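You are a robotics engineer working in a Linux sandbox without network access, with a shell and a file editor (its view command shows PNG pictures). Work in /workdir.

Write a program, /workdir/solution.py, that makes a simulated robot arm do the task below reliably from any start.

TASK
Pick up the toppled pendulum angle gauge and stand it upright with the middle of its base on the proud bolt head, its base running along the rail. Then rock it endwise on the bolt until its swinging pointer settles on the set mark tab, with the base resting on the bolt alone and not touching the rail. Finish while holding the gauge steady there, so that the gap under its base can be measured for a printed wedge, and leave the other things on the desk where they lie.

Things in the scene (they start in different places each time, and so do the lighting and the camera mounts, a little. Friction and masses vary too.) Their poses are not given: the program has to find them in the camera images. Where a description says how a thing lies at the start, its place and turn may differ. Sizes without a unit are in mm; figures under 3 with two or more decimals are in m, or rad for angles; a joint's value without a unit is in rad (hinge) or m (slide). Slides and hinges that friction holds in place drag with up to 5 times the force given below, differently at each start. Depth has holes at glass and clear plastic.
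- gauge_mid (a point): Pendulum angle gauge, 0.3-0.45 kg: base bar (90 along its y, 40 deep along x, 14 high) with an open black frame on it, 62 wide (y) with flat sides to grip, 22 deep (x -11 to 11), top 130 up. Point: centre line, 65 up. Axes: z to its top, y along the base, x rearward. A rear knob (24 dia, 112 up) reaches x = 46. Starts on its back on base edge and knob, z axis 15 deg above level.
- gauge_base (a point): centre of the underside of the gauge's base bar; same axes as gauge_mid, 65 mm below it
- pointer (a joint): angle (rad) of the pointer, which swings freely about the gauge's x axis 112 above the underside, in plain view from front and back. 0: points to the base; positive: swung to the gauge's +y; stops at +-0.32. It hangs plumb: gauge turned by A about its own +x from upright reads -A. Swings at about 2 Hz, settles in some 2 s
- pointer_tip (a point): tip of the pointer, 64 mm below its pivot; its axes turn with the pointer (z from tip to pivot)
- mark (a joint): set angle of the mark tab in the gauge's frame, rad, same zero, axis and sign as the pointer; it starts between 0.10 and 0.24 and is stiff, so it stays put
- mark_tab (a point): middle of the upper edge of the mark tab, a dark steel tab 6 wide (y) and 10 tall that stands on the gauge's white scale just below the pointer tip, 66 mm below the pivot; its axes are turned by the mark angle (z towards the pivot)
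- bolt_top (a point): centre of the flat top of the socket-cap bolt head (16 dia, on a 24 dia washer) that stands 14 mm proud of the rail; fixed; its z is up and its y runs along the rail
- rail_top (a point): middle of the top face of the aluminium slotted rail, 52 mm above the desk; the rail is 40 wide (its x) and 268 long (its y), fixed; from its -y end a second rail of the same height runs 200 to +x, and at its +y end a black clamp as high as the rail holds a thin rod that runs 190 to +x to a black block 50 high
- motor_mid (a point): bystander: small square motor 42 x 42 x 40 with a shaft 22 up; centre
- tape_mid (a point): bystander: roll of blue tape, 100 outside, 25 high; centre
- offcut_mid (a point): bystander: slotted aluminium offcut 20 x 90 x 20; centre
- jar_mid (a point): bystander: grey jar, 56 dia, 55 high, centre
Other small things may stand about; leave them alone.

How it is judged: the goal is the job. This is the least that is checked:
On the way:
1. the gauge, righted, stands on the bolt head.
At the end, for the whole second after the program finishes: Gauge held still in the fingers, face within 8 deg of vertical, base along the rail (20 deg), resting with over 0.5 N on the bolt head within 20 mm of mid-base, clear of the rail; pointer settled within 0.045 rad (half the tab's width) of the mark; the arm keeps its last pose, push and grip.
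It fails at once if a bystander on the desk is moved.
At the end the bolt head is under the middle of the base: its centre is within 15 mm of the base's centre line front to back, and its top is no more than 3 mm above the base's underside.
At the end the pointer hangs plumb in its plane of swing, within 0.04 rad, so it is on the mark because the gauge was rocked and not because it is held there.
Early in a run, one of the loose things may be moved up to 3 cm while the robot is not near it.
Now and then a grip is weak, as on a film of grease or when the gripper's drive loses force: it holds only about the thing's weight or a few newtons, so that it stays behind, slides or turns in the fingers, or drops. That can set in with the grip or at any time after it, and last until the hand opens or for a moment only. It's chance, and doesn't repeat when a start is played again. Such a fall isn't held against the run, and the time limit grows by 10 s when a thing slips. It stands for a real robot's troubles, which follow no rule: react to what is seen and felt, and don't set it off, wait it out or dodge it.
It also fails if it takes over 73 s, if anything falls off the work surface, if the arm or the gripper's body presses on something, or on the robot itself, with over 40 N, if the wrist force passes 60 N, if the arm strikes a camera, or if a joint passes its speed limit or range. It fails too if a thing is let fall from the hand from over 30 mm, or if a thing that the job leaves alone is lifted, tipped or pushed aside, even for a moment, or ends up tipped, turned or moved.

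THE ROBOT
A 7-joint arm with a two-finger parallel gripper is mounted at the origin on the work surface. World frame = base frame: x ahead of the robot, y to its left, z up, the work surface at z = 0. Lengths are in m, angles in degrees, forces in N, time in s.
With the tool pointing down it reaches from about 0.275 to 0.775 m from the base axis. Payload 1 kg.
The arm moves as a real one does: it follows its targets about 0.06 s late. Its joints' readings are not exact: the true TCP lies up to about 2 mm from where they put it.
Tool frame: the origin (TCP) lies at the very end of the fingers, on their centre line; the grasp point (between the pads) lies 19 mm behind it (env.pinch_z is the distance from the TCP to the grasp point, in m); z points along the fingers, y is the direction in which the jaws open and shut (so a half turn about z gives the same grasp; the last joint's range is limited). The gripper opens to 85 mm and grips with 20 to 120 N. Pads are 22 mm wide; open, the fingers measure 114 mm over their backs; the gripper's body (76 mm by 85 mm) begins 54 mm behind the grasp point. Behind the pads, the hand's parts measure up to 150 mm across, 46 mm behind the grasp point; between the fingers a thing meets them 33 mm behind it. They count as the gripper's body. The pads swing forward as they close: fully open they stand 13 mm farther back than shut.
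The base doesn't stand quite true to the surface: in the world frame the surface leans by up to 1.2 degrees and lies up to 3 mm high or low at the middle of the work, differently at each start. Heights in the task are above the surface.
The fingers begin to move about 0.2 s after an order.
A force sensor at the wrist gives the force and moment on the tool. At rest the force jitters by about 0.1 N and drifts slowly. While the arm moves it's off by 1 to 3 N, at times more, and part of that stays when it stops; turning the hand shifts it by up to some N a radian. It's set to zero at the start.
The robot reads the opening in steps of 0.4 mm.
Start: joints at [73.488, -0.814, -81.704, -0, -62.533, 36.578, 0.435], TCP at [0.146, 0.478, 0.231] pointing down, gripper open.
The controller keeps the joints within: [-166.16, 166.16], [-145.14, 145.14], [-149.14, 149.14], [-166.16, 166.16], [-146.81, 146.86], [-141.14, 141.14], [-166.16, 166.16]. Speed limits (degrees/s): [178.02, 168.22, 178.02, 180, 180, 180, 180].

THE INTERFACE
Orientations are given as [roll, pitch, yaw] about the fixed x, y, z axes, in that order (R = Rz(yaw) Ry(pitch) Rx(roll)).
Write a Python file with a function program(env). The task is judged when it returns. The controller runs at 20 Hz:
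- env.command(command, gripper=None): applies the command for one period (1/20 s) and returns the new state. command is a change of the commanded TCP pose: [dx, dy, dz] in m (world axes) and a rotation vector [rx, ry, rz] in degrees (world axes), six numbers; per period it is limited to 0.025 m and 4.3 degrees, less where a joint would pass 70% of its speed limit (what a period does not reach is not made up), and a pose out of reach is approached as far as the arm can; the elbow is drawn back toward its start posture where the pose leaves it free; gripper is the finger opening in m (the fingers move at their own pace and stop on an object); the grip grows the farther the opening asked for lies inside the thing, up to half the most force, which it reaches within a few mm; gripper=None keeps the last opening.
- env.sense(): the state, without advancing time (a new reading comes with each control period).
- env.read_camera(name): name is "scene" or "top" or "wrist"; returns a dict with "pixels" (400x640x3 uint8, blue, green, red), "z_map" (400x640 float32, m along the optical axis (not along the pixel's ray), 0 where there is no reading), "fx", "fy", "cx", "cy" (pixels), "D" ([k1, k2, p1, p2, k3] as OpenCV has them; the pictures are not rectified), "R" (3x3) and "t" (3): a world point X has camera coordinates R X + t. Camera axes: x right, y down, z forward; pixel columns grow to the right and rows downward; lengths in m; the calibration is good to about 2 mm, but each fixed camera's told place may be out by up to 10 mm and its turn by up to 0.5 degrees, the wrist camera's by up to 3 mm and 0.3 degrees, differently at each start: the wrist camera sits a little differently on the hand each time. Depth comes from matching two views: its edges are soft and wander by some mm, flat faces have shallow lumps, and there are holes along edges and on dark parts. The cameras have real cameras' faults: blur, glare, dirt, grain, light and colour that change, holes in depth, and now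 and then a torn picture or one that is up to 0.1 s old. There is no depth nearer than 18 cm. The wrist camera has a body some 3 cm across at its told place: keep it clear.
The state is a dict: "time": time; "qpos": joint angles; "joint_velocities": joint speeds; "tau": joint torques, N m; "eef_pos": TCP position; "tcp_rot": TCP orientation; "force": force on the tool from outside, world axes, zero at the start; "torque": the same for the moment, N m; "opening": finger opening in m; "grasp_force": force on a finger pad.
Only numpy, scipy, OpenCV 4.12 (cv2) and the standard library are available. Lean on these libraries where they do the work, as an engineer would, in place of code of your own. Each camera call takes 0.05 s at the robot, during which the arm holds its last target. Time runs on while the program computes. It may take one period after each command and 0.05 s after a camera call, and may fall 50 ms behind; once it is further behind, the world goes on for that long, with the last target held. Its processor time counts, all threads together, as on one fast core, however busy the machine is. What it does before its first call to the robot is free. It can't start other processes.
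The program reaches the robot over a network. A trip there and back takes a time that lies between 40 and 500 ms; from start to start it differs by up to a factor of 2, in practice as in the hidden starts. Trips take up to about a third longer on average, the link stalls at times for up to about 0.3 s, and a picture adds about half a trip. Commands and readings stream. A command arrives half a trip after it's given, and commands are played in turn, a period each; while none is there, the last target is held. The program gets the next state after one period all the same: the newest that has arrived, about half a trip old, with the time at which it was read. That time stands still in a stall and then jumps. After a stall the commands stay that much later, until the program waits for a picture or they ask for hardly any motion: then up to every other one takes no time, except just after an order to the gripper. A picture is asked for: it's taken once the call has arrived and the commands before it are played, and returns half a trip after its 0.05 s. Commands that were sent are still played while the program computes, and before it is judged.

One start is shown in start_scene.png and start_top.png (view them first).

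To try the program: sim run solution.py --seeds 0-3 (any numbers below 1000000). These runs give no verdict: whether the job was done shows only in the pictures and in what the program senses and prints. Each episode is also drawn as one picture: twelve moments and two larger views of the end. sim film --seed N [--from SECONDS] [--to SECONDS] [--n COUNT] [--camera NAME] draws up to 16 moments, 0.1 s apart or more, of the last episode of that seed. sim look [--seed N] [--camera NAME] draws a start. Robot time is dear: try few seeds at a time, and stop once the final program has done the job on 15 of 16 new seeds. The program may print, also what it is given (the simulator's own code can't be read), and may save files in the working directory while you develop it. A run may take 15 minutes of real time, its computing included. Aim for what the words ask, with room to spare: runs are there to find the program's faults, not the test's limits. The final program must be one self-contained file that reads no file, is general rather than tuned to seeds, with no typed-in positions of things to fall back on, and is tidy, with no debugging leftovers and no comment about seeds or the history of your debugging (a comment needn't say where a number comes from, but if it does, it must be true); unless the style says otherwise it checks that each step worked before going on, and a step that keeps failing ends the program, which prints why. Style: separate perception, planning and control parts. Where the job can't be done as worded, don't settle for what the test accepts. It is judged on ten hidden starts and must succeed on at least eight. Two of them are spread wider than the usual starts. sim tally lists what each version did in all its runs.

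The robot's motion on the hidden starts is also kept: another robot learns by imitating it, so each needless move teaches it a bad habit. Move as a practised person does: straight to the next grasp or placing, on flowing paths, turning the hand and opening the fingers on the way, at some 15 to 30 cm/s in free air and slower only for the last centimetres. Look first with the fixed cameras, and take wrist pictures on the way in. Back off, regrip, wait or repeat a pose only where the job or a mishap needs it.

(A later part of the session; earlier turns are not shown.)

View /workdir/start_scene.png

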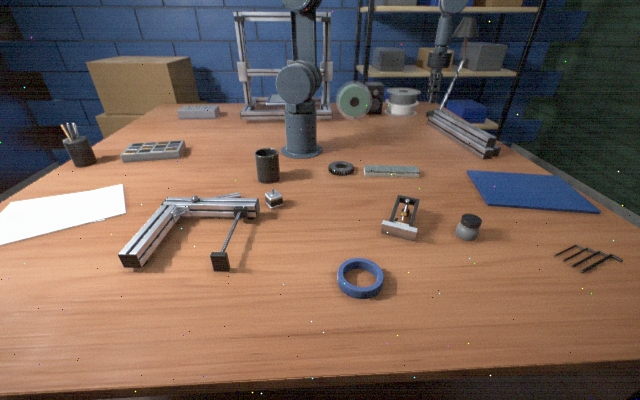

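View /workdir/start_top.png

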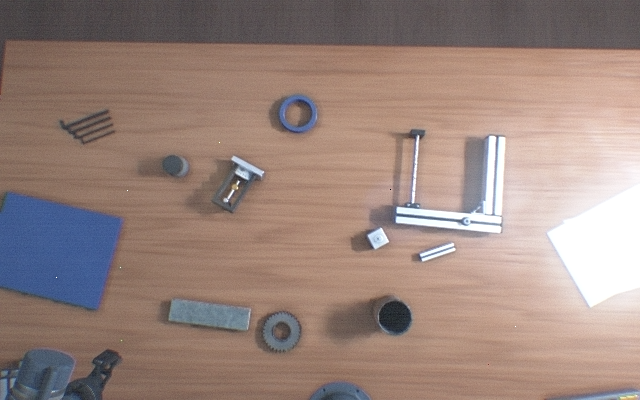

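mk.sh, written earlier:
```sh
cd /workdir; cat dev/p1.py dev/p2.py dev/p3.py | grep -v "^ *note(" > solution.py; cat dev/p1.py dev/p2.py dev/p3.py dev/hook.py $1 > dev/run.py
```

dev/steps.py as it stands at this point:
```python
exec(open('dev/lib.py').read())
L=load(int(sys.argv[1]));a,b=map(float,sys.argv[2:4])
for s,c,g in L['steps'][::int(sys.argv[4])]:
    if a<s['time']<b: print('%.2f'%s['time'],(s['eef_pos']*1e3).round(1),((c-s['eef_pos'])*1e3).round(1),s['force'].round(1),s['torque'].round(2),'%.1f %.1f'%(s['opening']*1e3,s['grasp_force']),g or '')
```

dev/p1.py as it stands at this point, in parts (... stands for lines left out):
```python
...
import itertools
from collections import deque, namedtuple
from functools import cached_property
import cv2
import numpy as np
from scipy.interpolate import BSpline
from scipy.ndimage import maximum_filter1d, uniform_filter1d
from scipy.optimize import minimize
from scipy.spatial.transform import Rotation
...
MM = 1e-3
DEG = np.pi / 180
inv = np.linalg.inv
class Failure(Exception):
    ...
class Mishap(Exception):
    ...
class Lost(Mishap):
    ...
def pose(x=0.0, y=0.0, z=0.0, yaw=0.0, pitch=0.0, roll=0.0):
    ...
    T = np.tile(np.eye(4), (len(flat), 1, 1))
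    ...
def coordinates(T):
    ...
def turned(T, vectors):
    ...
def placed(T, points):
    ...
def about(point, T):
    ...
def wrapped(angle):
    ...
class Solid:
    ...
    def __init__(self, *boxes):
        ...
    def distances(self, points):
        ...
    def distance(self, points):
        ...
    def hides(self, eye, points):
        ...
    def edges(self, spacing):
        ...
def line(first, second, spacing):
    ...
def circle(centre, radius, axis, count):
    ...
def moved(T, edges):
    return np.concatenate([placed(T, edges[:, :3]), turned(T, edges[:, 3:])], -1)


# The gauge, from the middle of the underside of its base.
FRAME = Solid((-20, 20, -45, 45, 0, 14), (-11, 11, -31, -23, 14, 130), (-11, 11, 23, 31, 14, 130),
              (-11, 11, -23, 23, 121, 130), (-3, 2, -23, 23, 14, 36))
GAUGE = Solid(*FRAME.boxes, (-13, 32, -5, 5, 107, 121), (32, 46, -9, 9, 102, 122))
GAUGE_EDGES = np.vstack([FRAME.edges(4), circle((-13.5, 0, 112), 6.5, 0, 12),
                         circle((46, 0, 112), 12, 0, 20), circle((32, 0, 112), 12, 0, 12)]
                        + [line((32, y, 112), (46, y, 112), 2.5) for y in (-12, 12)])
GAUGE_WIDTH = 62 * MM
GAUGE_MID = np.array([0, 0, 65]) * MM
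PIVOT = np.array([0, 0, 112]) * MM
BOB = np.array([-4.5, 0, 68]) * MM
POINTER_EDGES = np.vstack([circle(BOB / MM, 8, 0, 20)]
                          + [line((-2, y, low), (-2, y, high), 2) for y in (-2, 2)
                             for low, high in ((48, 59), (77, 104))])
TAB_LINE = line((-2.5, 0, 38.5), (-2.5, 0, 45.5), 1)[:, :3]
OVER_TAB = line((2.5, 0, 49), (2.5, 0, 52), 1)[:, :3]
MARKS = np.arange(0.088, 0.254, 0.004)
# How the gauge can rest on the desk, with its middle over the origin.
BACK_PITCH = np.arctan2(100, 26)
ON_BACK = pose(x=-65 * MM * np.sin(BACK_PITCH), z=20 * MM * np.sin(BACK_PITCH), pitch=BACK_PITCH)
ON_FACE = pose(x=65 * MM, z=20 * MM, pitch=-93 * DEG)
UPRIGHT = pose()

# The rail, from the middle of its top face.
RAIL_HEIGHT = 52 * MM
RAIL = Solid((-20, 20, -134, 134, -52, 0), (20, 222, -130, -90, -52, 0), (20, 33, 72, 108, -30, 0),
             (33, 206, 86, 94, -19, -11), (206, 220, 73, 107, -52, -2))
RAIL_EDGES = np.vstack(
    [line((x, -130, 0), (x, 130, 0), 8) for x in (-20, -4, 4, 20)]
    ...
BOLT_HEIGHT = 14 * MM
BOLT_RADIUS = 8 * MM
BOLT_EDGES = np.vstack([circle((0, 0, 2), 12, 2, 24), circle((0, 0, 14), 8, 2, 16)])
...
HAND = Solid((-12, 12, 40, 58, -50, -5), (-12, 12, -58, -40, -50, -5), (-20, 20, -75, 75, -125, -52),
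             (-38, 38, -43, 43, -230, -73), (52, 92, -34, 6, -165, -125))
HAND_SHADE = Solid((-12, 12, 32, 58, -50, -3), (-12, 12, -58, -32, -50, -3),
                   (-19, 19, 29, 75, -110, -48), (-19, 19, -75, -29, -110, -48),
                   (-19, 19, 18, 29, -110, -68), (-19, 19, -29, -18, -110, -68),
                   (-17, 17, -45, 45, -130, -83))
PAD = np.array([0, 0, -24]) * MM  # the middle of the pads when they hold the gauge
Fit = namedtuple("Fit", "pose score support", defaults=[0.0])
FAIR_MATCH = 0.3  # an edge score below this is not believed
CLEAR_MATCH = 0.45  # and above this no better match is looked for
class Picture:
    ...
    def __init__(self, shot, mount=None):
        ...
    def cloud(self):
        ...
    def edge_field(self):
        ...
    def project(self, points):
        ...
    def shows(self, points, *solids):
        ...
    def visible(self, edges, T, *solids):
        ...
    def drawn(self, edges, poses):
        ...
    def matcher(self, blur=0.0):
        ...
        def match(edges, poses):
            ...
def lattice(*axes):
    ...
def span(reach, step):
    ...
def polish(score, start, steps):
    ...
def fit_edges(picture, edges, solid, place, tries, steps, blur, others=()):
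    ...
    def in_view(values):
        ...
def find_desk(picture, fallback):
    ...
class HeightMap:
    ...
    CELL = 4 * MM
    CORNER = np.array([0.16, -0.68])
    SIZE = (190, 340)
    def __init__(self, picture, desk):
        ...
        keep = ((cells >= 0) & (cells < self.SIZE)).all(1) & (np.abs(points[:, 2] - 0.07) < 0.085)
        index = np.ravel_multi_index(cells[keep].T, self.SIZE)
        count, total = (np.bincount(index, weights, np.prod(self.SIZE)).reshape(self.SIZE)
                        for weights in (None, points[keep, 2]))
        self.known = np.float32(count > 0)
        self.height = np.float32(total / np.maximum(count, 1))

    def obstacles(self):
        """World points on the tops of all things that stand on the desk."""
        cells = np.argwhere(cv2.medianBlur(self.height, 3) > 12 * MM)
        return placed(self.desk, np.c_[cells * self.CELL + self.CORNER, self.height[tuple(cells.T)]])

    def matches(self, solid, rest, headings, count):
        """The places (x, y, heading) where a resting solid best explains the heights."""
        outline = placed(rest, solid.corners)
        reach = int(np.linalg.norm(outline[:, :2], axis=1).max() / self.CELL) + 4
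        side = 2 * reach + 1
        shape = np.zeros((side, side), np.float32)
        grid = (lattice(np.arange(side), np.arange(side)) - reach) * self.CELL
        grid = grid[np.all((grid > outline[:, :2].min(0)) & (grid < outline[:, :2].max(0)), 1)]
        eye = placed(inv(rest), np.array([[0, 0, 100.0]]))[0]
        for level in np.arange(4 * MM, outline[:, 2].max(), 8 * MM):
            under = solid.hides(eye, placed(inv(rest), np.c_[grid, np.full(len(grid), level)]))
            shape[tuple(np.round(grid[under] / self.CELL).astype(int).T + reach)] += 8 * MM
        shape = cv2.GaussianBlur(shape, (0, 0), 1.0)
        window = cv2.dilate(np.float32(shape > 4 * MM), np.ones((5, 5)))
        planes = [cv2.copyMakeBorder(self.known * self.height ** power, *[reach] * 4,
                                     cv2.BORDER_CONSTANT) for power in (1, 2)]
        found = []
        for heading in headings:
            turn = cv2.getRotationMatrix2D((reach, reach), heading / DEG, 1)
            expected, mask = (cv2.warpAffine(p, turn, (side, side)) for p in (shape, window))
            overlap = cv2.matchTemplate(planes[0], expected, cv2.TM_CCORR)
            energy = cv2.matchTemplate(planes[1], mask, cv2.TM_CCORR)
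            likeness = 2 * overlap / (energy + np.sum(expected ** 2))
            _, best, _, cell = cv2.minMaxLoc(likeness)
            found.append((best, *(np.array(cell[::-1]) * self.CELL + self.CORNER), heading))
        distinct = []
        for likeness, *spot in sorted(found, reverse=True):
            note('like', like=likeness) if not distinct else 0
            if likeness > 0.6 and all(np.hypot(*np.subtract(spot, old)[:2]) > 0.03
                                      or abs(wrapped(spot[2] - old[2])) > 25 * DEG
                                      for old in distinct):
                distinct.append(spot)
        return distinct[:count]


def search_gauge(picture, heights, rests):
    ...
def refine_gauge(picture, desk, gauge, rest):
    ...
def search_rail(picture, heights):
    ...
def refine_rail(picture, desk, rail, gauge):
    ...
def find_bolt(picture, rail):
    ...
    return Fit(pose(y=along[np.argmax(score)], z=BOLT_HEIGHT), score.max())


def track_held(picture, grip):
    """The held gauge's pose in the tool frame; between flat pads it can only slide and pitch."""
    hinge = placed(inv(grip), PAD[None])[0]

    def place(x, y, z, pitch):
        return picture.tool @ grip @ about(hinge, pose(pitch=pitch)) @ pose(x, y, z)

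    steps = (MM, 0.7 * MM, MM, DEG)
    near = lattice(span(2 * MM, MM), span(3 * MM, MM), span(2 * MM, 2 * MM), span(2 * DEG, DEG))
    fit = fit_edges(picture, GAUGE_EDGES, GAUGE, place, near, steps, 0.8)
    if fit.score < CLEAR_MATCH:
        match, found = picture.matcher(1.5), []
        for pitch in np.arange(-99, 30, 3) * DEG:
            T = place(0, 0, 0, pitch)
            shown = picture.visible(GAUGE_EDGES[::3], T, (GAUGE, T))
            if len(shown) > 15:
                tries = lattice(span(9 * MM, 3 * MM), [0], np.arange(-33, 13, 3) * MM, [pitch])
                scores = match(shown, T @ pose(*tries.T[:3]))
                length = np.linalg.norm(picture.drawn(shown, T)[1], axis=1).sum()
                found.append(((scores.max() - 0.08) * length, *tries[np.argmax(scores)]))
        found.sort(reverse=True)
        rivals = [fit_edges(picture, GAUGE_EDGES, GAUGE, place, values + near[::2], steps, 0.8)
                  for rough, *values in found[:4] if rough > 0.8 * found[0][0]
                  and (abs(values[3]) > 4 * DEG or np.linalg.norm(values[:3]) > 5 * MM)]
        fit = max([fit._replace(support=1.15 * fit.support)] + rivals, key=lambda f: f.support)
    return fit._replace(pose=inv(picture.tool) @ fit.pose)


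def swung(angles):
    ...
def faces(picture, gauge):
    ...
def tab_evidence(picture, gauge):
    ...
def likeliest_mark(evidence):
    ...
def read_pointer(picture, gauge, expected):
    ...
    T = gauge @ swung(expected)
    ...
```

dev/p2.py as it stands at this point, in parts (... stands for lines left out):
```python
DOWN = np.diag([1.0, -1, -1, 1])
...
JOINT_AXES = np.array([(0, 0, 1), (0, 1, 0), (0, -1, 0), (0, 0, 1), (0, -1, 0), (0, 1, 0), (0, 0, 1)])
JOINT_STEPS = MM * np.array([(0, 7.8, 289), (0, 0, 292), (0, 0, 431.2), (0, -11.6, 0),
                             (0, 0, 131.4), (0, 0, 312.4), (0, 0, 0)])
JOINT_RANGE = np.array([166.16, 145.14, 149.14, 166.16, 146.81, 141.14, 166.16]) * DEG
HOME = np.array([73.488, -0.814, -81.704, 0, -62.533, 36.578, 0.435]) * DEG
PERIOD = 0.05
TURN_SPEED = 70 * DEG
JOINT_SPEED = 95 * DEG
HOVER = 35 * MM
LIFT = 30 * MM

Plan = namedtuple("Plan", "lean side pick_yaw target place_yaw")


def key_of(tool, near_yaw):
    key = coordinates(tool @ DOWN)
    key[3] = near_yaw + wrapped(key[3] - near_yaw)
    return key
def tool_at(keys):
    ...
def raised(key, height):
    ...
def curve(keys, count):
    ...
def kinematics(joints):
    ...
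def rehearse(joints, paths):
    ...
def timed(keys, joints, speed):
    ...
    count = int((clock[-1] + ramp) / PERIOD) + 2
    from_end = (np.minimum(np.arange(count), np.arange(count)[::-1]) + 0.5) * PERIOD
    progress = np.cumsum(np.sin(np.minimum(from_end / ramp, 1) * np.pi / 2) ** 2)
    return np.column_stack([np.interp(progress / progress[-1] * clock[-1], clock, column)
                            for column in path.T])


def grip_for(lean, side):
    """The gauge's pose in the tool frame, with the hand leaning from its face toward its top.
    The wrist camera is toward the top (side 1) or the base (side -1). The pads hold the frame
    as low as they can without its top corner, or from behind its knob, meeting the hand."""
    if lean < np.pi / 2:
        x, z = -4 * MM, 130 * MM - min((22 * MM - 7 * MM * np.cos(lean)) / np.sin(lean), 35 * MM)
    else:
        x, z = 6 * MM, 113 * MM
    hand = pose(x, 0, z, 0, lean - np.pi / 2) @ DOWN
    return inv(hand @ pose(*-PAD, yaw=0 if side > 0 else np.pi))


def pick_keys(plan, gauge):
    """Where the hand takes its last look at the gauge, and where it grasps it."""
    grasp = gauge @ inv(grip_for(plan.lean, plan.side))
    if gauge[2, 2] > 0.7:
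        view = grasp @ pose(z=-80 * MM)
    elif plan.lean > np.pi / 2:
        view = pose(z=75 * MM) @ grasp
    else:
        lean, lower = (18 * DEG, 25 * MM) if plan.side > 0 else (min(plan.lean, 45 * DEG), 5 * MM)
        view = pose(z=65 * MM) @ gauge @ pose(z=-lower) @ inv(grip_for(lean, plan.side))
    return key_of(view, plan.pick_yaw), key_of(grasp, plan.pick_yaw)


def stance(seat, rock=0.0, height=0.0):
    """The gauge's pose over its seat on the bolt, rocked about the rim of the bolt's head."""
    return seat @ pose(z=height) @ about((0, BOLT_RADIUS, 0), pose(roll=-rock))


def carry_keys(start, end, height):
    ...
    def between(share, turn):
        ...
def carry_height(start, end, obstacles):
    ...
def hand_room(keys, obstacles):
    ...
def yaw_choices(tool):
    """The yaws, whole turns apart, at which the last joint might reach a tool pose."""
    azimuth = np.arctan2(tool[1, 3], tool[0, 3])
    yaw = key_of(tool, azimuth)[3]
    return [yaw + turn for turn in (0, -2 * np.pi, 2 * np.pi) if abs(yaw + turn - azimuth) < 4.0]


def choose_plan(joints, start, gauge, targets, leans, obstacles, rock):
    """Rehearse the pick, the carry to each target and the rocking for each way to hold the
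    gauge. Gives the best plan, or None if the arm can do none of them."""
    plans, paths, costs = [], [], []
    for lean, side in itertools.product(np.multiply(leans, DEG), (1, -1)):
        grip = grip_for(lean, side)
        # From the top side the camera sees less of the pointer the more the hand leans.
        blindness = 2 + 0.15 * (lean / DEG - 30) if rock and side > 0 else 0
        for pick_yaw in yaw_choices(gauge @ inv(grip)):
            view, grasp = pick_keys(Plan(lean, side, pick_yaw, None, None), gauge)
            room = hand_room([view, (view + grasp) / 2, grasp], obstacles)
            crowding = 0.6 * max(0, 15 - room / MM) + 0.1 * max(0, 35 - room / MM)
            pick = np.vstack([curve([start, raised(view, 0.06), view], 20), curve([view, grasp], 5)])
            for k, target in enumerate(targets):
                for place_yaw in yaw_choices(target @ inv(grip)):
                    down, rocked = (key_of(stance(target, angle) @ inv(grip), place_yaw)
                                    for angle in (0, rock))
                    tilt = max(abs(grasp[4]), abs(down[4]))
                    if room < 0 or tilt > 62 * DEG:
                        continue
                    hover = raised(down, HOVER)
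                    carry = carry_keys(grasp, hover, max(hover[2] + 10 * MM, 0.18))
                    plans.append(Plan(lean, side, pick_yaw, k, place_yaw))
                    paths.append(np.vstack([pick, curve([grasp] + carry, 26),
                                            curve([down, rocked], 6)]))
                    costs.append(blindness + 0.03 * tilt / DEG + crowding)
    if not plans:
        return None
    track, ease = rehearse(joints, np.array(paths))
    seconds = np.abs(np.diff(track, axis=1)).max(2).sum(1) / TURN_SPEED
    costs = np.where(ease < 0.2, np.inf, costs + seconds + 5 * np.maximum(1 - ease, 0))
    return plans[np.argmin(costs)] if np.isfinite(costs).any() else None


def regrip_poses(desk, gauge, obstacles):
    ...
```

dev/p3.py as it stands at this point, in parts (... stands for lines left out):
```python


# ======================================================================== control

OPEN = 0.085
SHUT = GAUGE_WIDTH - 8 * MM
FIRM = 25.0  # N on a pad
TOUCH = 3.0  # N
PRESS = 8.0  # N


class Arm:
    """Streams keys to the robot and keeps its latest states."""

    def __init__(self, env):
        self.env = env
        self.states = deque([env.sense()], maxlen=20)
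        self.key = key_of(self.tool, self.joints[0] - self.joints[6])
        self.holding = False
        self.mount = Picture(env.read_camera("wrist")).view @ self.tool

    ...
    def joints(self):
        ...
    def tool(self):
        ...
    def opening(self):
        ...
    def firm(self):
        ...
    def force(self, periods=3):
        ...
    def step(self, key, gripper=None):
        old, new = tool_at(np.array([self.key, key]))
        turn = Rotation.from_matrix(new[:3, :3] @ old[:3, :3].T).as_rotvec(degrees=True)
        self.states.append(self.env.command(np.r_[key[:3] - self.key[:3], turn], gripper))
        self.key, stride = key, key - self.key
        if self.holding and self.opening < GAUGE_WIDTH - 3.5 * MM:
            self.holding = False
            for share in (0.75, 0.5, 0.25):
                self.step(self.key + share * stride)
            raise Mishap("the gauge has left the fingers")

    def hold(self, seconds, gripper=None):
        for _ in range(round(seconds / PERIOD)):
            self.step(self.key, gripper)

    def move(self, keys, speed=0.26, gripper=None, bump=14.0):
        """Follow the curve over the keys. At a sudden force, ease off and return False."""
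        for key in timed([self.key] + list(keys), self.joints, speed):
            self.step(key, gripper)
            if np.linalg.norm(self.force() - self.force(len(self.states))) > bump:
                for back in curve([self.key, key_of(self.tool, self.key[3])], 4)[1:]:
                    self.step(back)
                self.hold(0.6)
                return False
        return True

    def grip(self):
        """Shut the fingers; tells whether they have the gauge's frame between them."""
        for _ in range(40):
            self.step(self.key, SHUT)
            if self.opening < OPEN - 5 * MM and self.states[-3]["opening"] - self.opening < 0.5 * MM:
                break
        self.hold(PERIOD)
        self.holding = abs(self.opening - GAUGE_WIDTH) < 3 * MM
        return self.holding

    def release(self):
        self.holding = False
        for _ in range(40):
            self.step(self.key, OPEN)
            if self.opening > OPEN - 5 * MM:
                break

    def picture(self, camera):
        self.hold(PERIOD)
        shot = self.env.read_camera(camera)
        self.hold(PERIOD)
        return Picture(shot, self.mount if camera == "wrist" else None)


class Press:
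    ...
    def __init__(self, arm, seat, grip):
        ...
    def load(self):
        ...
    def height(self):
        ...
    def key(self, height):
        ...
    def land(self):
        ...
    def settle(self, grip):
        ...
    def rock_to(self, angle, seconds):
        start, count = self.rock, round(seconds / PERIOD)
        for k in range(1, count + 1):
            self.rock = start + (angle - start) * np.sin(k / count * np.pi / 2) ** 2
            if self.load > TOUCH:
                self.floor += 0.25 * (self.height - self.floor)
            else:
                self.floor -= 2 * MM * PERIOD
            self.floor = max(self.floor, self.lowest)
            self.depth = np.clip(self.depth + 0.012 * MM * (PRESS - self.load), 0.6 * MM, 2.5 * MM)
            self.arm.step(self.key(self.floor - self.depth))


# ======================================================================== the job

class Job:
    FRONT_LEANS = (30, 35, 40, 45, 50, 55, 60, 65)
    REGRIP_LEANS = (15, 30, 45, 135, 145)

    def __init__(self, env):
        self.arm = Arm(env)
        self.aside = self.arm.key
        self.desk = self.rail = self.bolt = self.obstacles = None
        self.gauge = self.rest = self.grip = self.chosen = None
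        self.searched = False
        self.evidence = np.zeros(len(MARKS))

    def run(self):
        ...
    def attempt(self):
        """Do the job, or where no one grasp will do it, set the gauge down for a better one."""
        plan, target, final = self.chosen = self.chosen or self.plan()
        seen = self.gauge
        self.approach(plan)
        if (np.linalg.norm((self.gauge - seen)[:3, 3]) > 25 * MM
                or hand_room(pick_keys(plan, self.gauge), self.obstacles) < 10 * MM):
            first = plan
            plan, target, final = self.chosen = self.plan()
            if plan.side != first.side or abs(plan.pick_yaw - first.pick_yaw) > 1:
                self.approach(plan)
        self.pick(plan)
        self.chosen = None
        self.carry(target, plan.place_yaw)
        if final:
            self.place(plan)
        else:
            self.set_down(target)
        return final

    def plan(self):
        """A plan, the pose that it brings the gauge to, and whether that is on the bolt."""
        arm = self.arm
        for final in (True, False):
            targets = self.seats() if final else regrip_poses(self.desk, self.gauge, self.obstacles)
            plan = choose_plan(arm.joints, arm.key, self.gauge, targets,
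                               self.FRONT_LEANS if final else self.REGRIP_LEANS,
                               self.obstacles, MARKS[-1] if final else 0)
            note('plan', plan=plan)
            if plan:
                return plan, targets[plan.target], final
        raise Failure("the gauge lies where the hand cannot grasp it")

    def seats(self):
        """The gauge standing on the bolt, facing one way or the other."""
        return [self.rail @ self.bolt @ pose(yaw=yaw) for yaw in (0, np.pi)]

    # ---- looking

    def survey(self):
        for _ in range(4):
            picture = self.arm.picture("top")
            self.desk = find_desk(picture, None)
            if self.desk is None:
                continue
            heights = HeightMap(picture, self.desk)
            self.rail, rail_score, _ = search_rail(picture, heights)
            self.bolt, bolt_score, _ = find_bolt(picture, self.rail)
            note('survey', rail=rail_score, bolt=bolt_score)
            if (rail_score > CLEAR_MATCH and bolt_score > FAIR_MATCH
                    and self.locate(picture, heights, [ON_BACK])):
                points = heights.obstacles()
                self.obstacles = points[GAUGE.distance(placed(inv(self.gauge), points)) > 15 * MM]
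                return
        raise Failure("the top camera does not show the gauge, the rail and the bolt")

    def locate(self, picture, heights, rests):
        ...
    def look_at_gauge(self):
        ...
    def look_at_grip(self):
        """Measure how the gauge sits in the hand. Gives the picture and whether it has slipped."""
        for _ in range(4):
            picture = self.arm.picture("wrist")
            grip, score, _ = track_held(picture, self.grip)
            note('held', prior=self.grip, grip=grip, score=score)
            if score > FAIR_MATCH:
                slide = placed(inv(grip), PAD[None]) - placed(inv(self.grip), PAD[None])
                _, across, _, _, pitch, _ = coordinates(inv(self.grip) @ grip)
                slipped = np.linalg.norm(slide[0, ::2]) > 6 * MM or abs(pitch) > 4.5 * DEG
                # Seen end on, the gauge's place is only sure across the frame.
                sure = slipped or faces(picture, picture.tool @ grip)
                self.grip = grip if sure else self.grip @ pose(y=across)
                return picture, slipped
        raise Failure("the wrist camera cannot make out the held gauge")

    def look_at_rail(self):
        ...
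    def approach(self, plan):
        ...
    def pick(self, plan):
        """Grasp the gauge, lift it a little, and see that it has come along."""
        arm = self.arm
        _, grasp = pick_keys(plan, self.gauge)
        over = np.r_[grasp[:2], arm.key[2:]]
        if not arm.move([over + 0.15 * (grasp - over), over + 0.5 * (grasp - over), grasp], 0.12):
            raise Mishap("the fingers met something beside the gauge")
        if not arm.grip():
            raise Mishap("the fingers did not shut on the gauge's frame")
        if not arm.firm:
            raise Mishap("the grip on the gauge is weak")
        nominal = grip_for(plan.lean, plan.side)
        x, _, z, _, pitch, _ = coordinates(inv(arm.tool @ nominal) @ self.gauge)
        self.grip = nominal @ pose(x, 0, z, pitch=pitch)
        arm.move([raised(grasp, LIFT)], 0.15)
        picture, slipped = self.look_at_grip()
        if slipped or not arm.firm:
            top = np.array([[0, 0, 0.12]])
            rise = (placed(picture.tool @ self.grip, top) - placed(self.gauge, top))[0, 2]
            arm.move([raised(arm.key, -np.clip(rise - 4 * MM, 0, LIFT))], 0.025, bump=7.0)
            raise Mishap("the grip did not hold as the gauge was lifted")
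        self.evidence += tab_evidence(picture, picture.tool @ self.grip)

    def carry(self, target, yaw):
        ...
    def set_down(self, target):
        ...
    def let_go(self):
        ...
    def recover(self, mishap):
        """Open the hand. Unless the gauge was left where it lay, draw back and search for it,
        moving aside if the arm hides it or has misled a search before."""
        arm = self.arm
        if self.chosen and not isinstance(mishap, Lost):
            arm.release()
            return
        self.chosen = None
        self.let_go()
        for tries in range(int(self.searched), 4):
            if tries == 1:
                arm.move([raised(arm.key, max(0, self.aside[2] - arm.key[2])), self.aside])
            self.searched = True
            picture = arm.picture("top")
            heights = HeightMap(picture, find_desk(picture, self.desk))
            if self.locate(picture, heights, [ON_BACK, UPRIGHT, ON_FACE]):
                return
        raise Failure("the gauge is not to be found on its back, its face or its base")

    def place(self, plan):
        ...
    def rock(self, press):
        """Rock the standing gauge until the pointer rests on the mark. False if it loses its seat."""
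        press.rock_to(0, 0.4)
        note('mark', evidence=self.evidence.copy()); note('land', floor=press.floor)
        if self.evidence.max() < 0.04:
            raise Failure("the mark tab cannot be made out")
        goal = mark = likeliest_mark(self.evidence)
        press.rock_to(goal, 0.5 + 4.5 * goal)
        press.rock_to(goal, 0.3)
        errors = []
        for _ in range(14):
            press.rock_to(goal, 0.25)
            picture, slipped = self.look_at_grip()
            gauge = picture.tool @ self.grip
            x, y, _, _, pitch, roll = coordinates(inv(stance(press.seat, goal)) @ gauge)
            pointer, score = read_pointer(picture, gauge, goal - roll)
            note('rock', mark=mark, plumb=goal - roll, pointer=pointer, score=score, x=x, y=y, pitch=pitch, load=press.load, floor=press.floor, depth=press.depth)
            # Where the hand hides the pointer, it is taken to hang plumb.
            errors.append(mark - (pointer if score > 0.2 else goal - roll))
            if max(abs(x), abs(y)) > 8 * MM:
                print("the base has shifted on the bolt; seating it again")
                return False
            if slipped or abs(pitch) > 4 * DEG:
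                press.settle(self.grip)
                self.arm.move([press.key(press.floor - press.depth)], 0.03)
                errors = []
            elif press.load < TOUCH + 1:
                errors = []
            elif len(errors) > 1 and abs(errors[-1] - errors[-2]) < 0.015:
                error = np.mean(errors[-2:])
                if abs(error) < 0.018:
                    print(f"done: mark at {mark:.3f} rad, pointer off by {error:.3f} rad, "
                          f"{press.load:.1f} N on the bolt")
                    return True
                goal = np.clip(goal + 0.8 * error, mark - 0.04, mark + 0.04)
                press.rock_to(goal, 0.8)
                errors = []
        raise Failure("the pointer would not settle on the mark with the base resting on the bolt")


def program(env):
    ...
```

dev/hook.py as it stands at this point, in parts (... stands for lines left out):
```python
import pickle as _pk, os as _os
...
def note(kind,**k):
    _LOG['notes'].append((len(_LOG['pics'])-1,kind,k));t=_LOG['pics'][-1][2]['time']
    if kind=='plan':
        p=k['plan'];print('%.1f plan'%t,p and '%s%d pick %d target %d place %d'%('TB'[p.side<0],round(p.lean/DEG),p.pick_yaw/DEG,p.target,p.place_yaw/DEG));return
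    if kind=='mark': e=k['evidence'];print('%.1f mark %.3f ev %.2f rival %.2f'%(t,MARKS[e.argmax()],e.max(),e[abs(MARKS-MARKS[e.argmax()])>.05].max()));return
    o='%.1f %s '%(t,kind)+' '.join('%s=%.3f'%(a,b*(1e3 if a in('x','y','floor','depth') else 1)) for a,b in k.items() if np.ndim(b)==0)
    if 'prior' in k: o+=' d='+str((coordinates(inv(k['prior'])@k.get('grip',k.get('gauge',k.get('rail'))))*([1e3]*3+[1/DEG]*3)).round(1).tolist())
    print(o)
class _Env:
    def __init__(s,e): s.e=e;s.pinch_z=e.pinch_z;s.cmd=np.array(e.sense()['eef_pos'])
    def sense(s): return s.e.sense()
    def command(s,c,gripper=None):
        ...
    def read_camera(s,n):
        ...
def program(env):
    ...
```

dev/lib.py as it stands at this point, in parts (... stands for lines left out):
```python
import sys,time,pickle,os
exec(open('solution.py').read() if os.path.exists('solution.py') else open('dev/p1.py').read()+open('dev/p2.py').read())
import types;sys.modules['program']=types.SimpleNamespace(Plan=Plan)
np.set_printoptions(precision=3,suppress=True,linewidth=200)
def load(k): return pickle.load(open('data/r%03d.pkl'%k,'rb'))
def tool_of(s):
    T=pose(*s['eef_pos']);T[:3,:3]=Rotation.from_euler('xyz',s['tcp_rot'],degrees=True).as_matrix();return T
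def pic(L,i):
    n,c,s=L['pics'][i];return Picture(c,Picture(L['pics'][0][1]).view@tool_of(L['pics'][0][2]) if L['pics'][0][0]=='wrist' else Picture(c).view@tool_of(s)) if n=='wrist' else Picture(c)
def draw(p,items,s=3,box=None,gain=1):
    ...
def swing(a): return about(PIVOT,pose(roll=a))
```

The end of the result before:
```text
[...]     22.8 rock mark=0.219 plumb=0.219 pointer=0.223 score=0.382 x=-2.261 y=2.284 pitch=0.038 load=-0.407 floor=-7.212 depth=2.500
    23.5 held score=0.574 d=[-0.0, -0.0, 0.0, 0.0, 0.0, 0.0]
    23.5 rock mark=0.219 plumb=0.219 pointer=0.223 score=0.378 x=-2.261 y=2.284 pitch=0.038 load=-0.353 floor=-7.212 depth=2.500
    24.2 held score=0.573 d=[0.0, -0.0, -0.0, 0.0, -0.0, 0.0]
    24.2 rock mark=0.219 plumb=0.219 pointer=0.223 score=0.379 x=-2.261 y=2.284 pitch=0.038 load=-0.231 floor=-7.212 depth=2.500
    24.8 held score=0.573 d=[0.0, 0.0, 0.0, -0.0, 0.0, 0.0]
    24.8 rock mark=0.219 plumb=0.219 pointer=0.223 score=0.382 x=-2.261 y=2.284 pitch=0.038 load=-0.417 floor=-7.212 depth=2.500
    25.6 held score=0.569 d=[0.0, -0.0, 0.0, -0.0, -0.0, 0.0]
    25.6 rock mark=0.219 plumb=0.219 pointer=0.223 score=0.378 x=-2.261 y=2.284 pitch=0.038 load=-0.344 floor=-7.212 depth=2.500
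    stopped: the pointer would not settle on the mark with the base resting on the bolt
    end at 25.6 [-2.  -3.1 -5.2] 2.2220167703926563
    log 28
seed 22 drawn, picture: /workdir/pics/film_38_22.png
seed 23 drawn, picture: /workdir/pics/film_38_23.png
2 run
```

```bash
cd /workdir; python3 dev/steps.py 28 12 22 3; python3 - <<'E'
exec(open('dev/lib.py').read())
L=load(25);N={k:n for i,k,n in L['notes']};p=pic(L,1);h=HeightMap(p,find_desk(p,None));o=h.obstacles();g0=N['locate']['gauge'];g=N['view']['gauge']
o=o[GAUGE.distance(placed(inv(g0),o))>.015];d=GAUGE.distance(placed(inv(g),o));print((placed(inv(g),o)[np.argsort(d)[:12]]*1e3).round(),o[np.argsort(d)[:12],2])
a=cv2.resize(p.pixels[100:260,150:370],(640,465));b=cv2.resize(pic(L,2).pixels,(744,465))
L=load(27);p=pic(L,-3);c=cv2.resize(p.pixels[100:260,250:470],(640,465),interpolation=2);d=cv2.resize(pic(L,-2).pixels[150:310,160:416],(744,465),interpolation=2)
cv2.imwrite('dev/o.png',np.vstack([np.hstack([a,b]),np.hstack([c,d])]))
E
```

View /workdir/dev/o.png

```text
12.06 [ 675.3 -115.4  163.2] [ 1.  -0.5  1.3] [-1.9 -3.4 -4.8] [-0.12 -0.6   0.04] 62.2 7.4 0.06198
12.16 [ 675.7 -115.6  163.5] [ 0.6 -0.4  0.3] [-2.  -3.6 -4.6] [-0.12 -0.61  0.05] 62.2 7.5 0.06198
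12.33 [ 676.2 -115.7  164.6] [ 0.  -0.3 -1.6] [-1.8 -3.7 -4.1] [-0.13 -0.59  0.04] 62.2 7.4 0.06198
12.51 [ 676.3 -115.7  164.1] [-0.  -0.3 -1.8] [-2.3 -3.4 -4.3] [-0.12 -0.59  0.04] 62.2 7.4 0.06198
12.66 [ 676.3 -115.7  163.4] [-0.1 -0.3 -1.8] [-2.  -3.8 -4.4] [-0.12 -0.58  0.04] 62.2 7.4 0.06198
12.78 [ 676.3 -115.7  162.8] [-0.1 -0.3 -2. ] [-2.1 -3.8 -4.4] [-0.12 -0.58  0.03] 62.2 7.4 0.06198
12.78 [ 676.3 -115.7  162.8] [-0.1 -0.3 -2.7] [-2.1 -3.8 -4.4] [-0.12 -0.58  0.03] 62.2 7.4 0.06198
13.11 [ 676.4 -115.7  161.8] [-0.1 -0.3 -2.5] [-2.2 -3.5 -4.5] [-0.13 -0.57  0.03] 62.2 7.4 0.06198
13.22 [ 676.6 -115.8  161.5] [-0.4 -0.3 -3. ] [-1.9 -3.5 -4.5] [-0.12 -0.61  0.03] 62.2 7.5 0.06198
13.40 [ 676.6 -115.7  160.6] [-0.4 -0.3 -2.8] [-2.4 -3.4 -3.2] [-0.08 -0.48  0.03] 62.2 7.5 0.06198
13.53 [ 676.9 -115.8  160.6] [-0.6 -0.3 -3.5] [-2.5 -3.2 -0.6] [ 0.08 -0.2  -0.  ] 62.2 7.7 0.06198
13.71 [ 676.8 -115.8  160.6] [-0.5 -0.3 -1.5] [-2.3 -2.8  5.7] [ 0.2   0.25 -0.02] 62.2 7.9 0.06198
13.85 [ 676.7 -115.8  160.5] [-0.5 -0.3 -1.4] [-2.1 -2.5  8.6] [ 0.26  0.44 -0.03] 62.2 8.0 0.06198
13.99 [ 676.7 -115.8  160.5] [-0.4 -0.3 -1.2] [-2.2 -2.4 11.4] [ 0.33  0.65 -0.05] 62.2 8.1 0.06198
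14.13 [ 676.7 -115.8  160.5] [-0.5 -0.7 -1. ] [-2.2 -2.6 10.5] [ 0.3   0.57 -0.04] 62.2 8.1 0.06198
14.30 [ 676.7 -115.8  160.5] [-0.8 -2.1 -0.6] [-2.3 -2.5 10.8] [ 0.3   0.58 -0.05] 62.2 8.1 0.06198
14.46 [ 676.7 -115.5  160.4] [-1.2 -4.4 -0.1] [-2.  -2.8  4.1] [ 0.12  0.11 -0.01] 62.2 3.3 0.06198
14.59 [ 676.6 -116.4  160.3] [-1.6 -6.1 -0. ] [-2.4 -4.3  5.7] [-0.31  0.25  0.11] 62.2 3.9 0.06198
14.76 [ 676.  -119.2  160.1] [-1.6 -6.2 -0.1] [-2.5 -3.5  0. ] [-0.18 -0.19  0.06] 62.2 1.2 0.06198
14.90 [ 675.3 -122.4  160.2] [-1.5 -6.  -0.6] [-2.  -2.7 -1.3] [-0.05 -0.35  0.01] 62.2 0.9 0.06198
15.06 [ 674.5 -126.3  161. ] [-1.2 -4.7 -1.8] [-2.5 -3.4 -2.9] [-0.19 -0.39  0.03] 62.2 1.0 0.06198
15.17 [ 674.2 -128.6  162.5] [-1.3 -4.6 -4. ] [-2.3 -3.4 -4.2] [-0.27 -0.47  0.04] 62.2 1.7 0.06198
15.36 [ 672.7 -131.8  162.1] [-0.1 -2.7 -4.3] [-2.2 -4.3  4.1] [-0.15  0.06  0.1 ] 62.2 2.6 0.06198
15.51 [ 672.5 -133.5  160. ] [ 0.1 -1.4 -1. ] [-2.3 -3.4  1.6] [-0.12 -0.1   0.05] 62.2 1.2 0.06198
15.62 [ 672.2 -134.2  158.6] [ 0.3 -0.8 -0.3] [-2.4 -3.4  1.1] [-0.08 -0.13  0.04] 62.2 1.2 0.06198
15.78 [ 672.5 -134.6  158.8] [ 0.  -0.3 -1.2] [-2.6 -3.5 -3.7] [-0.41 -0.38  0.08] 62.2 1.9 0.06198
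15.95 [ 672.5 -134.7  158.8] [ 0.  -0.3 -1.7] [-2.4 -3.6 -3.9] [-0.43 -0.36  0.09] 62.2 1.9 0.06198
16.11 [ 672.5 -134.6  158.8] [ 0.  -0.3 -2.1] [-2.6 -3.5 -4. ] [-0.42 -0.36  0.08] 62.2 1.9 0.06198
16.58 [ 672.8 -134.5  156.7] [-0.2 -0.4 -0.6] [-2.2 -3.2  1.9] [ 0.03 -0.08  0.02] 62.2 1.6 0.06198
16.73 [ 672.9 -134.6  156.5] [-0.3 -0.4 -1.4] [-1.9 -3.3  2.2] [ 0.06 -0.06  0.01] 62.2 1.7 0.06198
17.21 [ 672.7 -134.4  154.6] [-0.2 -0.6 -0.1] [-2.3 -3.4 -2.3] [-0.25 -0.31  0.04] 62.2 0.9 0.06198
17.38 [ 672.9 -134.4  154.7] [-0.3 -0.6 -0.5] [-2.4 -3.2 -4.1] [-0.39 -0.45  0.05] 62.2 1.9 0.06198
17.86 [ 672.8 -134.3  154.7] [-0.2 -0.7 -0.5] [-2.  -3.9 -3.4] [-0.46 -0.44  0.07] 62.2 2.2 0.06198
18.04 [ 672.7 -134.5  154.7] [-0.2 -0.6 -0.6] [-2.  -3.3 -3.4] [-0.32 -0.44  0.03] 62.2 1.9 0.06198
18.16 [ 672.7 -134.5  154.7] [-0.1 -0.5 -0.6] [-1.9 -3.1 -3.3] [-0.32 -0.46  0.04] 62.2 1.9 0.06198
18.68 [ 672.5 -134.6  154.6] [ 0.  -0.5 -0.5] [-2.2 -3.4 -2.9] [-0.24 -0.36  0.03] 62.2 1.7 0.06198
18.84 [ 672.5 -134.6  154.6] [ 0.  -0.5 -0.5] [-1.9 -3.4 -2.6] [-0.24 -0.35  0.04] 62.2 1.7 0.06198
19.40 [ 672.5 -134.5  154.6] [ 0.1 -0.5 -0.5] [-2.  -3.5 -2. ] [-0.26 -0.36  0.04] 62.2 1.8 0.06198
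19.53 [ 672.5 -134.6  154.6] [ 0.1 -0.5 -0.5] [-2.  -3.6 -2.1] [-0.25 -0.35  0.03] 62.2 1.8 0.06198
20.01 [ 672.4 -134.8  154.6] [ 0.1 -0.2 -0.5] [-1.9 -3.6 -2.4] [-0.28 -0.35  0.04] 62.2 1.8 0.06198
20.18 [ 672.5 -134.8  154.7] [ 0.  -0.2 -0.6] [-2.1 -3.4 -4.8] [-0.39 -0.45  0.05] 62.2 1.9 0.06198
20.33 [ 672.7 -134.9  154.8] [-0.2 -0.1 -0.7] [-2.4 -3.5 -5.1] [-0.4  -0.52  0.04] 62.2 2.1 0.06198
20.80 [ 672.8 -134.9  155. ] [-0.3 -0.1 -0.9] [-2.  -3.2 -5.1] [-0.41 -0.52  0.03] 62.2 2.2 0.06198
20.96 [ 672.9 -134.9  155. ] [-0.3 -0.1 -0.9] [-2.  -3.4 -5. ] [-0.41 -0.52  0.04] 62.2 2.2 0.06198
21.47 [ 672.9 -134.9  155. ] [-0.3 -0.1 -0.9] [-2.3 -3.4 -5. ] [-0.4  -0.53  0.03] 62.2 2.2 0.06198
21.60 [ 672.9 -134.9  155. ] [-0.3 -0.1 -0.9] [-2.  -3.2 -5.1] [-0.4  -0.53  0.04] 62.2 2.2 0.06198
[[ 13.  34.  16.]
 [ 13. -24.  97.]
 [ 13. -27.  65.]
 [  4.   3.  39.]
 [ 13.  38.  17.]
 [  9.  19.  38.]
 [ 15. -25.  74.]
 [ 10.  18.  55.]
 [ 14.  17.  19.]
 [ 16.  22.  28.]
 [  6.   7.  39.]
 [  2.  11.  41.]] [0.01  0.031 0.023 0.025 0.01  0.019 0.024 0.023 0.01  0.01  0.022 0.027]
```

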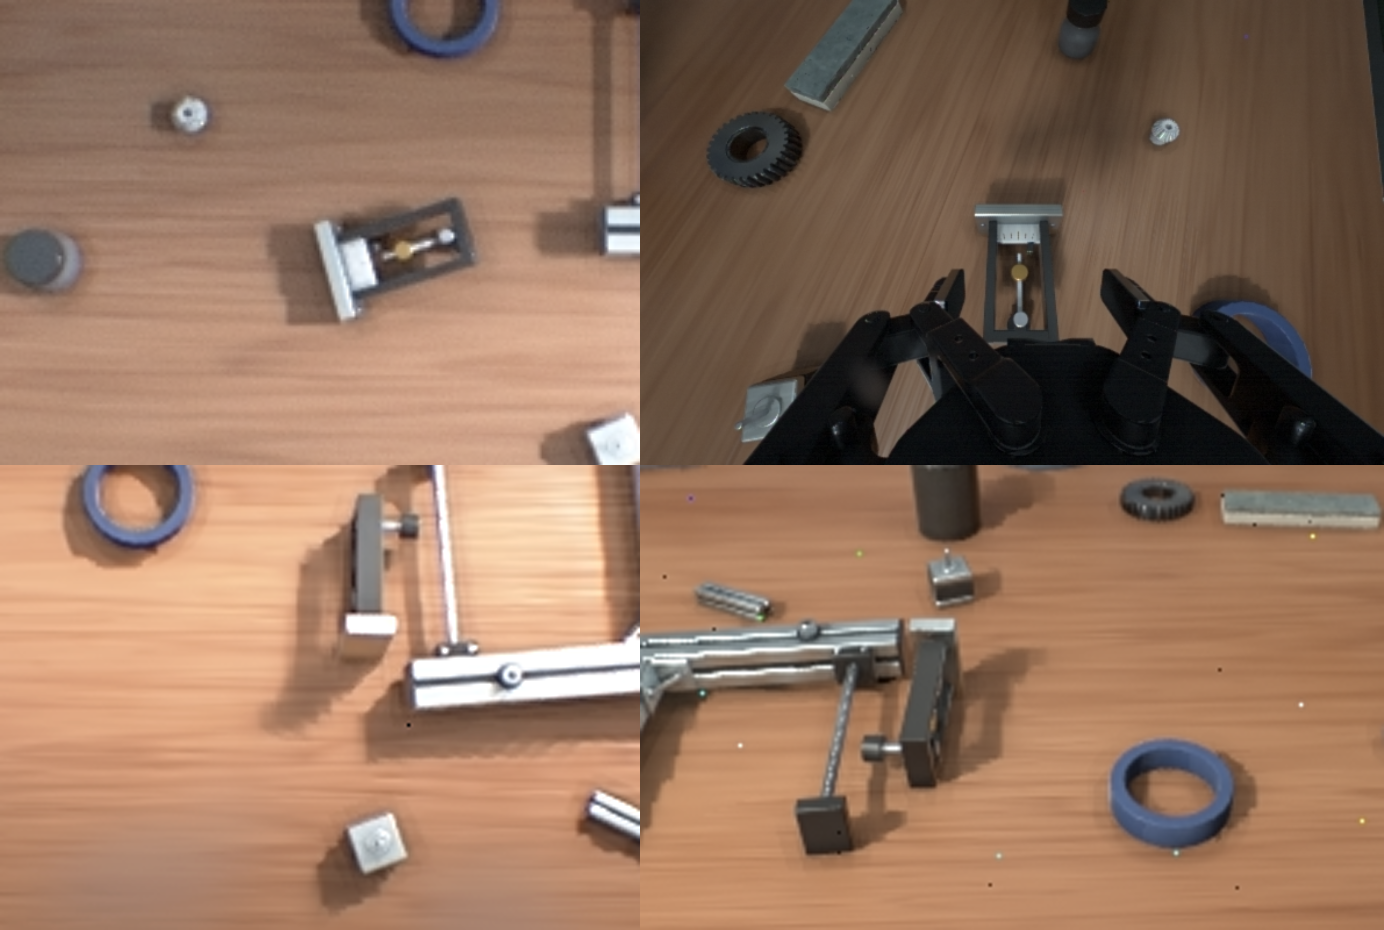

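```bash
cd /workdir; python3 - <<'E'
def rep(a,b):
    global s
    assert a in s,a
    s=s.replace(a,b)
s=open('dev/p1.py').read()
rep("GAUGE_WIDTH = 62 * MM\nGAUGE_MID = np.array([0, 0, 65]) * MM\n","GAUGE_SHADOW = Solid((-30, 80, -31, 31, 0, 130), (-30, 60, -45, 45, 0, 14))  # as it lies on its back\nFRAME_WIDTH, FRAME_DEPTH = 62 * MM, 22 * MM\n")
rep('''UPRIGHT = pose()
''','''ON_SIDES = [pose(x=-65 * MM, z=46.4 * MM, pitch=96.9 * DEG) @ pose(yaw=yaw * DEG) for yaw in (90, -90)]
UPRIGHT = pose()
''')
rep('''            note('like', like=likeness) if not distinct else 0
''','')
rep("likeness > 0.6","likeness > 0.65")
open('dev/p1.py','w').write(s)

s=open('dev/p2.py').read()
rep('''Plan = namedtuple("Plan", "lean side pick_yaw target place_yaw")''','''# A way to hold the gauge. The hand comes at its face (flank 0), its back (pi) or one of its
# sides, and leans from there toward its top. The wrist camera is toward the gauge's top
# (side 1) or toward its base (side -1).
Hold = namedtuple("Hold", "flank lean side")
Plan = namedtuple("Plan", "hold pick_yaw target place_yaw")


def holds(flanks, leans):
    return [Hold(flank * DEG, lean * DEG, side)
            for flank, lean, side in itertools.product(flanks, leans, (1, -1))]


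WORKING_HOLDS = holds([0], range(30, 70, 5))
REGRIP_HOLDS = holds([0], (15, 30, 45)) + holds((90, 180, 270), (30, 45))''')
a=s.index('def grip_for');b=s.index('def stance')
s=s[:a]+'''def is_sideways(hold):
    return abs(np.sin(hold.flank)) > 0.5


def grip_for(hold):
    """The gauge's pose in the tool frame. The pads take the frame as low as they can without
    its top corner or its knob meeting the hand."""
    if is_sideways(hold):
        x, z = -27 * MM, 78 * MM
    elif hold.flank:
        x, z = -6 * MM, 113 * MM
    else:
        below_top = (22 * MM - 7 * MM * np.cos(hold.lean)) / np.sin(hold.lean)
        x, z = -4 * MM, 130 * MM - min(below_top, 35 * MM)
    hand = pose(yaw=hold.flank) @ pose(x, 0, z, pitch=hold.lean - np.pi / 2) @ DOWN
    return inv(hand @ pose(*-PAD, yaw=0 if hold.side > 0 else np.pi))


def pick_keys(hold, yaw, gauge):
    """Where the hand takes its last look at the gauge, and where it grasps it."""
    grasp = gauge @ inv(grip_for(hold))
    if gauge[2, 2] > 0.7:
        view = grasp @ pose(z=-80 * MM)
    elif hold.flank:
        view = pose(z=75 * MM) @ grasp
    else:
        lean, lower = (18 * DEG, 25 * MM) if hold.side > 0 else (45 * DEG, 5 * MM)
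        looking = hold._replace(lean=min(hold.lean, lean))
        view = pose(z=65 * MM) @ gauge @ pose(z=-lower) @ inv(grip_for(looking))
    return key_of(view, yaw), key_of(grasp, yaw)


'''+s[b:]
a=s.index('def choose_plan');b=s.index('    if not plans')
s=s[:a]+'''def is_steep(tool):
    """Whether the hand points down enough to keep the wrist off the desk."""
    return tool[2, 2] < -np.cos(62 * DEG)


def choose_plan(joints, start, gauge, targets, choices, obstacles, rock):
    """Rehearse the pick, the carry to each target and the rocking for each way to hold the
    gauge. Gives the best plan, or None if the arm can do none of them."""
    plans, paths, costs = [], [], []
    for hold in choices:
        grip = grip_for(hold)
        if not is_steep(gauge @ inv(grip)):
            continue
        # From the top side the camera sees less of the pointer the more the hand leans.
        blindness = 2 + 0.15 * (hold.lean / DEG - 30) if rock and hold.side > 0 else 0
        for pick_yaw in yaw_choices(gauge @ inv(grip)):
            view, grasp = pick_keys(hold, pick_yaw, gauge)
            room = hand_room([view, (view + grasp) / 2, grasp], obstacles)
            crowding = 0.6 * max(0, 15 - room / MM) + 0.1 * max(0, 35 - room / MM)
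            pick = np.vstack([curve([start, raised(view, 0.06), view], 20), curve([view, grasp], 5)])
            for k, target in enumerate(targets):
                if room < 0 or not is_steep(target @ inv(grip)):
                    continue
                for place_yaw in yaw_choices(target @ inv(grip)):
                    down, rocked = (key_of(stance(target, angle) @ inv(grip), place_yaw)
                                    for angle in (0, rock))
                    hover = raised(down, HOVER)
                    carry = carry_keys(grasp, hover, max(hover[2] + 10 * MM, 0.18))
                    plans.append(Plan(hold, pick_yaw, k, place_yaw))
                    paths.append(np.vstack([pick, curve([grasp] + carry, 26),
                                            curve([down, rocked], 6)]))
                    tilt = max(abs(grasp[4]), abs(down[4]))
                    costs.append(blindness + crowding + 0.03 * tilt / DEG)
'''+s[b:]
open('dev/p2.py','w').write(s)

s=open('dev/p3.py').read()
rep("SHUT = GAUGE_WIDTH - 8 * MM\n","SQUEEZE = 8 * MM\n")
rep("TOUCH = 3.0  # N\n","REST = 2.0  # N\nTOUCH = 3.0  # N\n")
rep('''        self.holding = False
        self.mount''','''        self.held = None  # the width of what is in the fingers
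        self.mount''')
rep('''        if self.holding and self.opening < GAUGE_WIDTH - 3.5 * MM:
            self.holding = False''','''        if self.held and self.opening < self.held - 3.5 * MM:
            self.held = None''')
a=s.index('    def grip(self)');b=s.index('        for _ in range(40):\n            self.step(self.key, OPEN)')
s=s[:a]+'''    def grip(self, width):
        """Shut the fingers; tells whether they have something of the given width between them."""
        for _ in range(40):
            self.step(self.key, width - SQUEEZE)
            if self.opening < width + 3 * MM and self.states[-3]["opening"] - self.opening < 0.5 * MM:
                break
        self.hold(PERIOD)
        self.held = width if abs(self.opening - width) < 3 * MM else None
        return self.held is not None

    def release(self):
        self.held = None
'''+s[b:]
rep('''    def hold(self, seconds, gripper=None):
        for _ in range(round(seconds / PERIOD)):
            self.step(self.key, gripper)''','''    def hold(self, seconds):
        for _ in range(round(seconds / PERIOD)):
            self.step(self.key)''')
s=s.replace('.hold(PERIOD','.wait(PERIOD').replace('.hold(0.','.wait(0.').replace('def hold(','def wait(')
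rep("            if self.load > TOUCH:\n                self.floor +=","            if self.load > REST:\n                self.floor +=")
rep('''    FRONT_LEANS = (30, 35, 40, 45, 50, 55, 60, 65)
    REGRIP_LEANS = (15, 30, 45, 135, 145)

''','''    """The steps of the task, and what is known so far of the things on the desk."""

''')
rep("self.FRONT_LEANS if final else self.REGRIP_LEANS","WORKING_HOLDS if final else REGRIP_HOLDS")
s=s.replace("pick_keys(plan, ","pick_keys(plan.hold, plan.pick_yaw, ").replace("plan.side != first.side","plan.hold.side != first.hold.side")
rep('''                self.obstacles = points[GAUGE.distance(placed(inv(self.gauge), points)) > 15 * MM]''','''                others = GAUGE_SHADOW.distance(placed(inv(self.gauge), points)) > 15 * MM
                self.clutter = placed(inv(self.desk), points[others])''')
rep("self.bolt = self.obstacles = None","self.bolt = self.clutter = None")
rep('''    def seats(self)''','''    @property
    def obstacles(self):
        return placed(self.desk, self.clutter)

    def seats(self)''')
rep("        if not arm.grip():","        if not arm.grip(FRAME_DEPTH if is_sideways(plan.hold) else FRAME_WIDTH):")
rep('''        nominal = grip_for(plan.lean, plan.side)
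        x, _, z, _, pitch, _ = coordinates(inv(arm.tool @ nominal) @ self.gauge)
        self.grip = nominal @ pose(x, 0, z, pitch=pitch)
        arm.move([raised(grasp, LIFT)], 0.15)
        picture, slipped = self.look_at_grip()
''','''        # The pads square and centre the gauge; in their plane it stays as it was seen.
        nominal = grip_for(plan.hold)
        x, _, z, _, pitch, _ = coordinates(inv(arm.tool) @ self.gauge @ inv(nominal))
        self.grip = pose(x, 0, z, pitch=pitch) @ nominal
        arm.move([raised(grasp, LIFT)], 0.15)
        picture, slipped = self.look_at_grip()
''')
rep('''                slide = placed(inv(grip), PAD[None]) - placed(inv(self.grip), PAD[None])
                _, across, _, _, pitch, _ = coordinates(inv(self.grip) @ grip)
                slipped = np.linalg.norm(slide[0, ::2]) > 6 * MM or abs(pitch) > 4.5 * DEG
''','''                x, across, z, _, pitch, _ = coordinates(about(-PAD, grip @ inv(self.grip)))
                slipped = np.hypot(x, z) > 6 * MM or abs(pitch) > 4.5 * DEG
''')
rep("self.grip @ pose(y=across)","pose(y=across) @ self.grip")
rep("[ON_BACK, UPRIGHT, ON_FACE]","[ON_BACK, UPRIGHT, ON_FACE, *ON_SIDES]")
rep("on its back, its face or its base","resting on the desk")
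rep('''        for _ in range(14):''','''        for tries in range(14):''')
rep('''            elif press.load < TOUCH + 1:
                errors = []''','''            elif press.load < (2 * REST if tries < 4 else REST):
                # A gauge that slides in the fingers rests with no more than its own weight.
                press.settle(self.grip)
                errors = []''')
rep("if max(abs(x), abs(y)) > 8 * MM:","if max(abs(x), abs(y), -z) > 8 * MM:")
rep("x, y, _, _, pitch, roll = coordinates(inv(stance","x, y, z, _, pitch, roll = coordinates(inv(stance")
open('dev/p3.py','w').write(s)

s=open('dev/p1.py').read()
a=s.index('    hinge = placed');b=s.index('    steps = (MM, 0.7')
s=s[:a]+'''    def place(x, y, z, pitch):
        return picture.tool @ about(PAD, pose(pitch=pitch)) @ along @ pose(x, y, z) @ inv(along) @ grip

    # Axes in the tool frame with y across the pads and z toward the gauge's top.
    along = pose(pitch=np.arctan2(grip[0, 2], grip[2, 2]))
'''+s[b:]
rep("for pitch in np.arange(-99, 30, 3) * DEG:","for pitch in np.arange(-30, 100, 3) * DEG * np.sign(-along[0, 2]) * SGN:")
rep("match(shown, T @ pose(*tries.T[:3]))","match(shown, place(*tries.T))")
rep("* np.sign(-along[0, 2]) * SGN","* np.sign(along[0, 2])")
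open('dev/p1.py','w').write(s)
s=open('dev/hook.py').read()
rep("""'%s%d pick %d target %d place %d'%('TB'[p.side<0],round(p.lean/DEG),""","""'%s%d flank %d pick %d target %d place %d'%('TB'[p.hold.side<0],round(p.hold.lean/DEG),round(p.hold.flank/DEG),""")
open('dev/hook.py','w').write(s)
E
sed -i 's/s.g==SHUT/s.g is not None and s.g<.06/' dev/weak.py; sed -i "s/SimpleNamespace(Plan=Plan)/SimpleNamespace(Plan=lambda *a:a,Hold=Hold)/" dev/lib.py; sed -i "s/^import types;.*/import types\nclass _P(tuple):\n    def __new__(c,*a): return tuple.__new__(c,a)\nsys.modules['program']=types.SimpleNamespace(Plan=_P,Hold=Hold)/" dev/lib.py; sh dev/mk.sh; python3 - <<'E'
exec(open('dev/lib.py').read())
for r in [ON_BACK,ON_FACE]+ON_SIDES: print(np.sort(placed(r,GAUGE.corners)[:,2])[:6]*1e3)
for k in (14,21,22):
  L=load(k)
  for i,kind,n in L['notes']:
    if kind=='held':
        f=track_held(pic(L,i),n['prior']);print(k,'%.2f %.2f'%(n['score'],f.score),coordinates(about(-PAD,f.pose@inv(n['prior'])))*([1e3]*3+[1/DEG]*3))
L=load(27);p=pic(L,-3);h=HeightMap(p,find_desk(p,None));t=time.time();f,r=search_gauge(p,h,[ON_BACK,UPRIGHT,ON_FACE,*ON_SIDES]);print(f.score,f.pose,time.time()-t)
E
```

```text
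[0.    0.    0.503 0.503 3.523 3.523]
[-0.705 -0.705  0.027  0.027  0.685  0.685]
[0.007 0.007 0.044 0.044 1.726 1.726]
[0.007 0.007 0.044 0.044 1.726 1.726]
14 0.51 0.51 [1.263 0.832 1.931 0.    0.74  0.   ]
14 0.38 0.55 [-1.954  0.25   2.26  -0.    -7.097  0.   ]
14 0.55 0.55 [ 4.051  0.19   1.741  0.    -7.157  0.   ]
14 0.54 0.54 [-0.005 -0.     0.052 -0.     0.186  0.   ]
14 0.51 0.51 [-0.074  0.033  0.121 -0.    -0.035  0.   ]
14 0.51 0.51 [-0.013  0.001  0.028  0.     0.03   0.   ]
21 0.56 0.56 [ -1.924   0.382   3.405   0.    -18.504   0.   ]
21 0.38 0.38 [-10.1     0.183  12.481   0.     -5.295   0.   ]
22 0.58 0.58 [ 0.584  2.106  3.826 -0.    17.504  0.   ]
22 0.51 0.51 [-1.058  1.848  0.479  0.     0.243  0.   ]
22 0.44 0.44 [ 0.234  0.006 -0.68  -0.    -0.111  0.   ]
22 0.43 0.42 [-1.602 -0.021  1.069 -0.    -0.347  0.   ]
22 0.42 0.42 [-1.589  0.017  1.115  0.    -0.367  0.   ]
0.4426521774802221 [[-0.023 -0.127  0.992  0.602]
 [-1.    -0.001 -0.023 -0.095]
 [ 0.004 -0.992 -0.127  0.043]
 [ 0.     0.     0.     1.   ]] 0.8370025157928467
```

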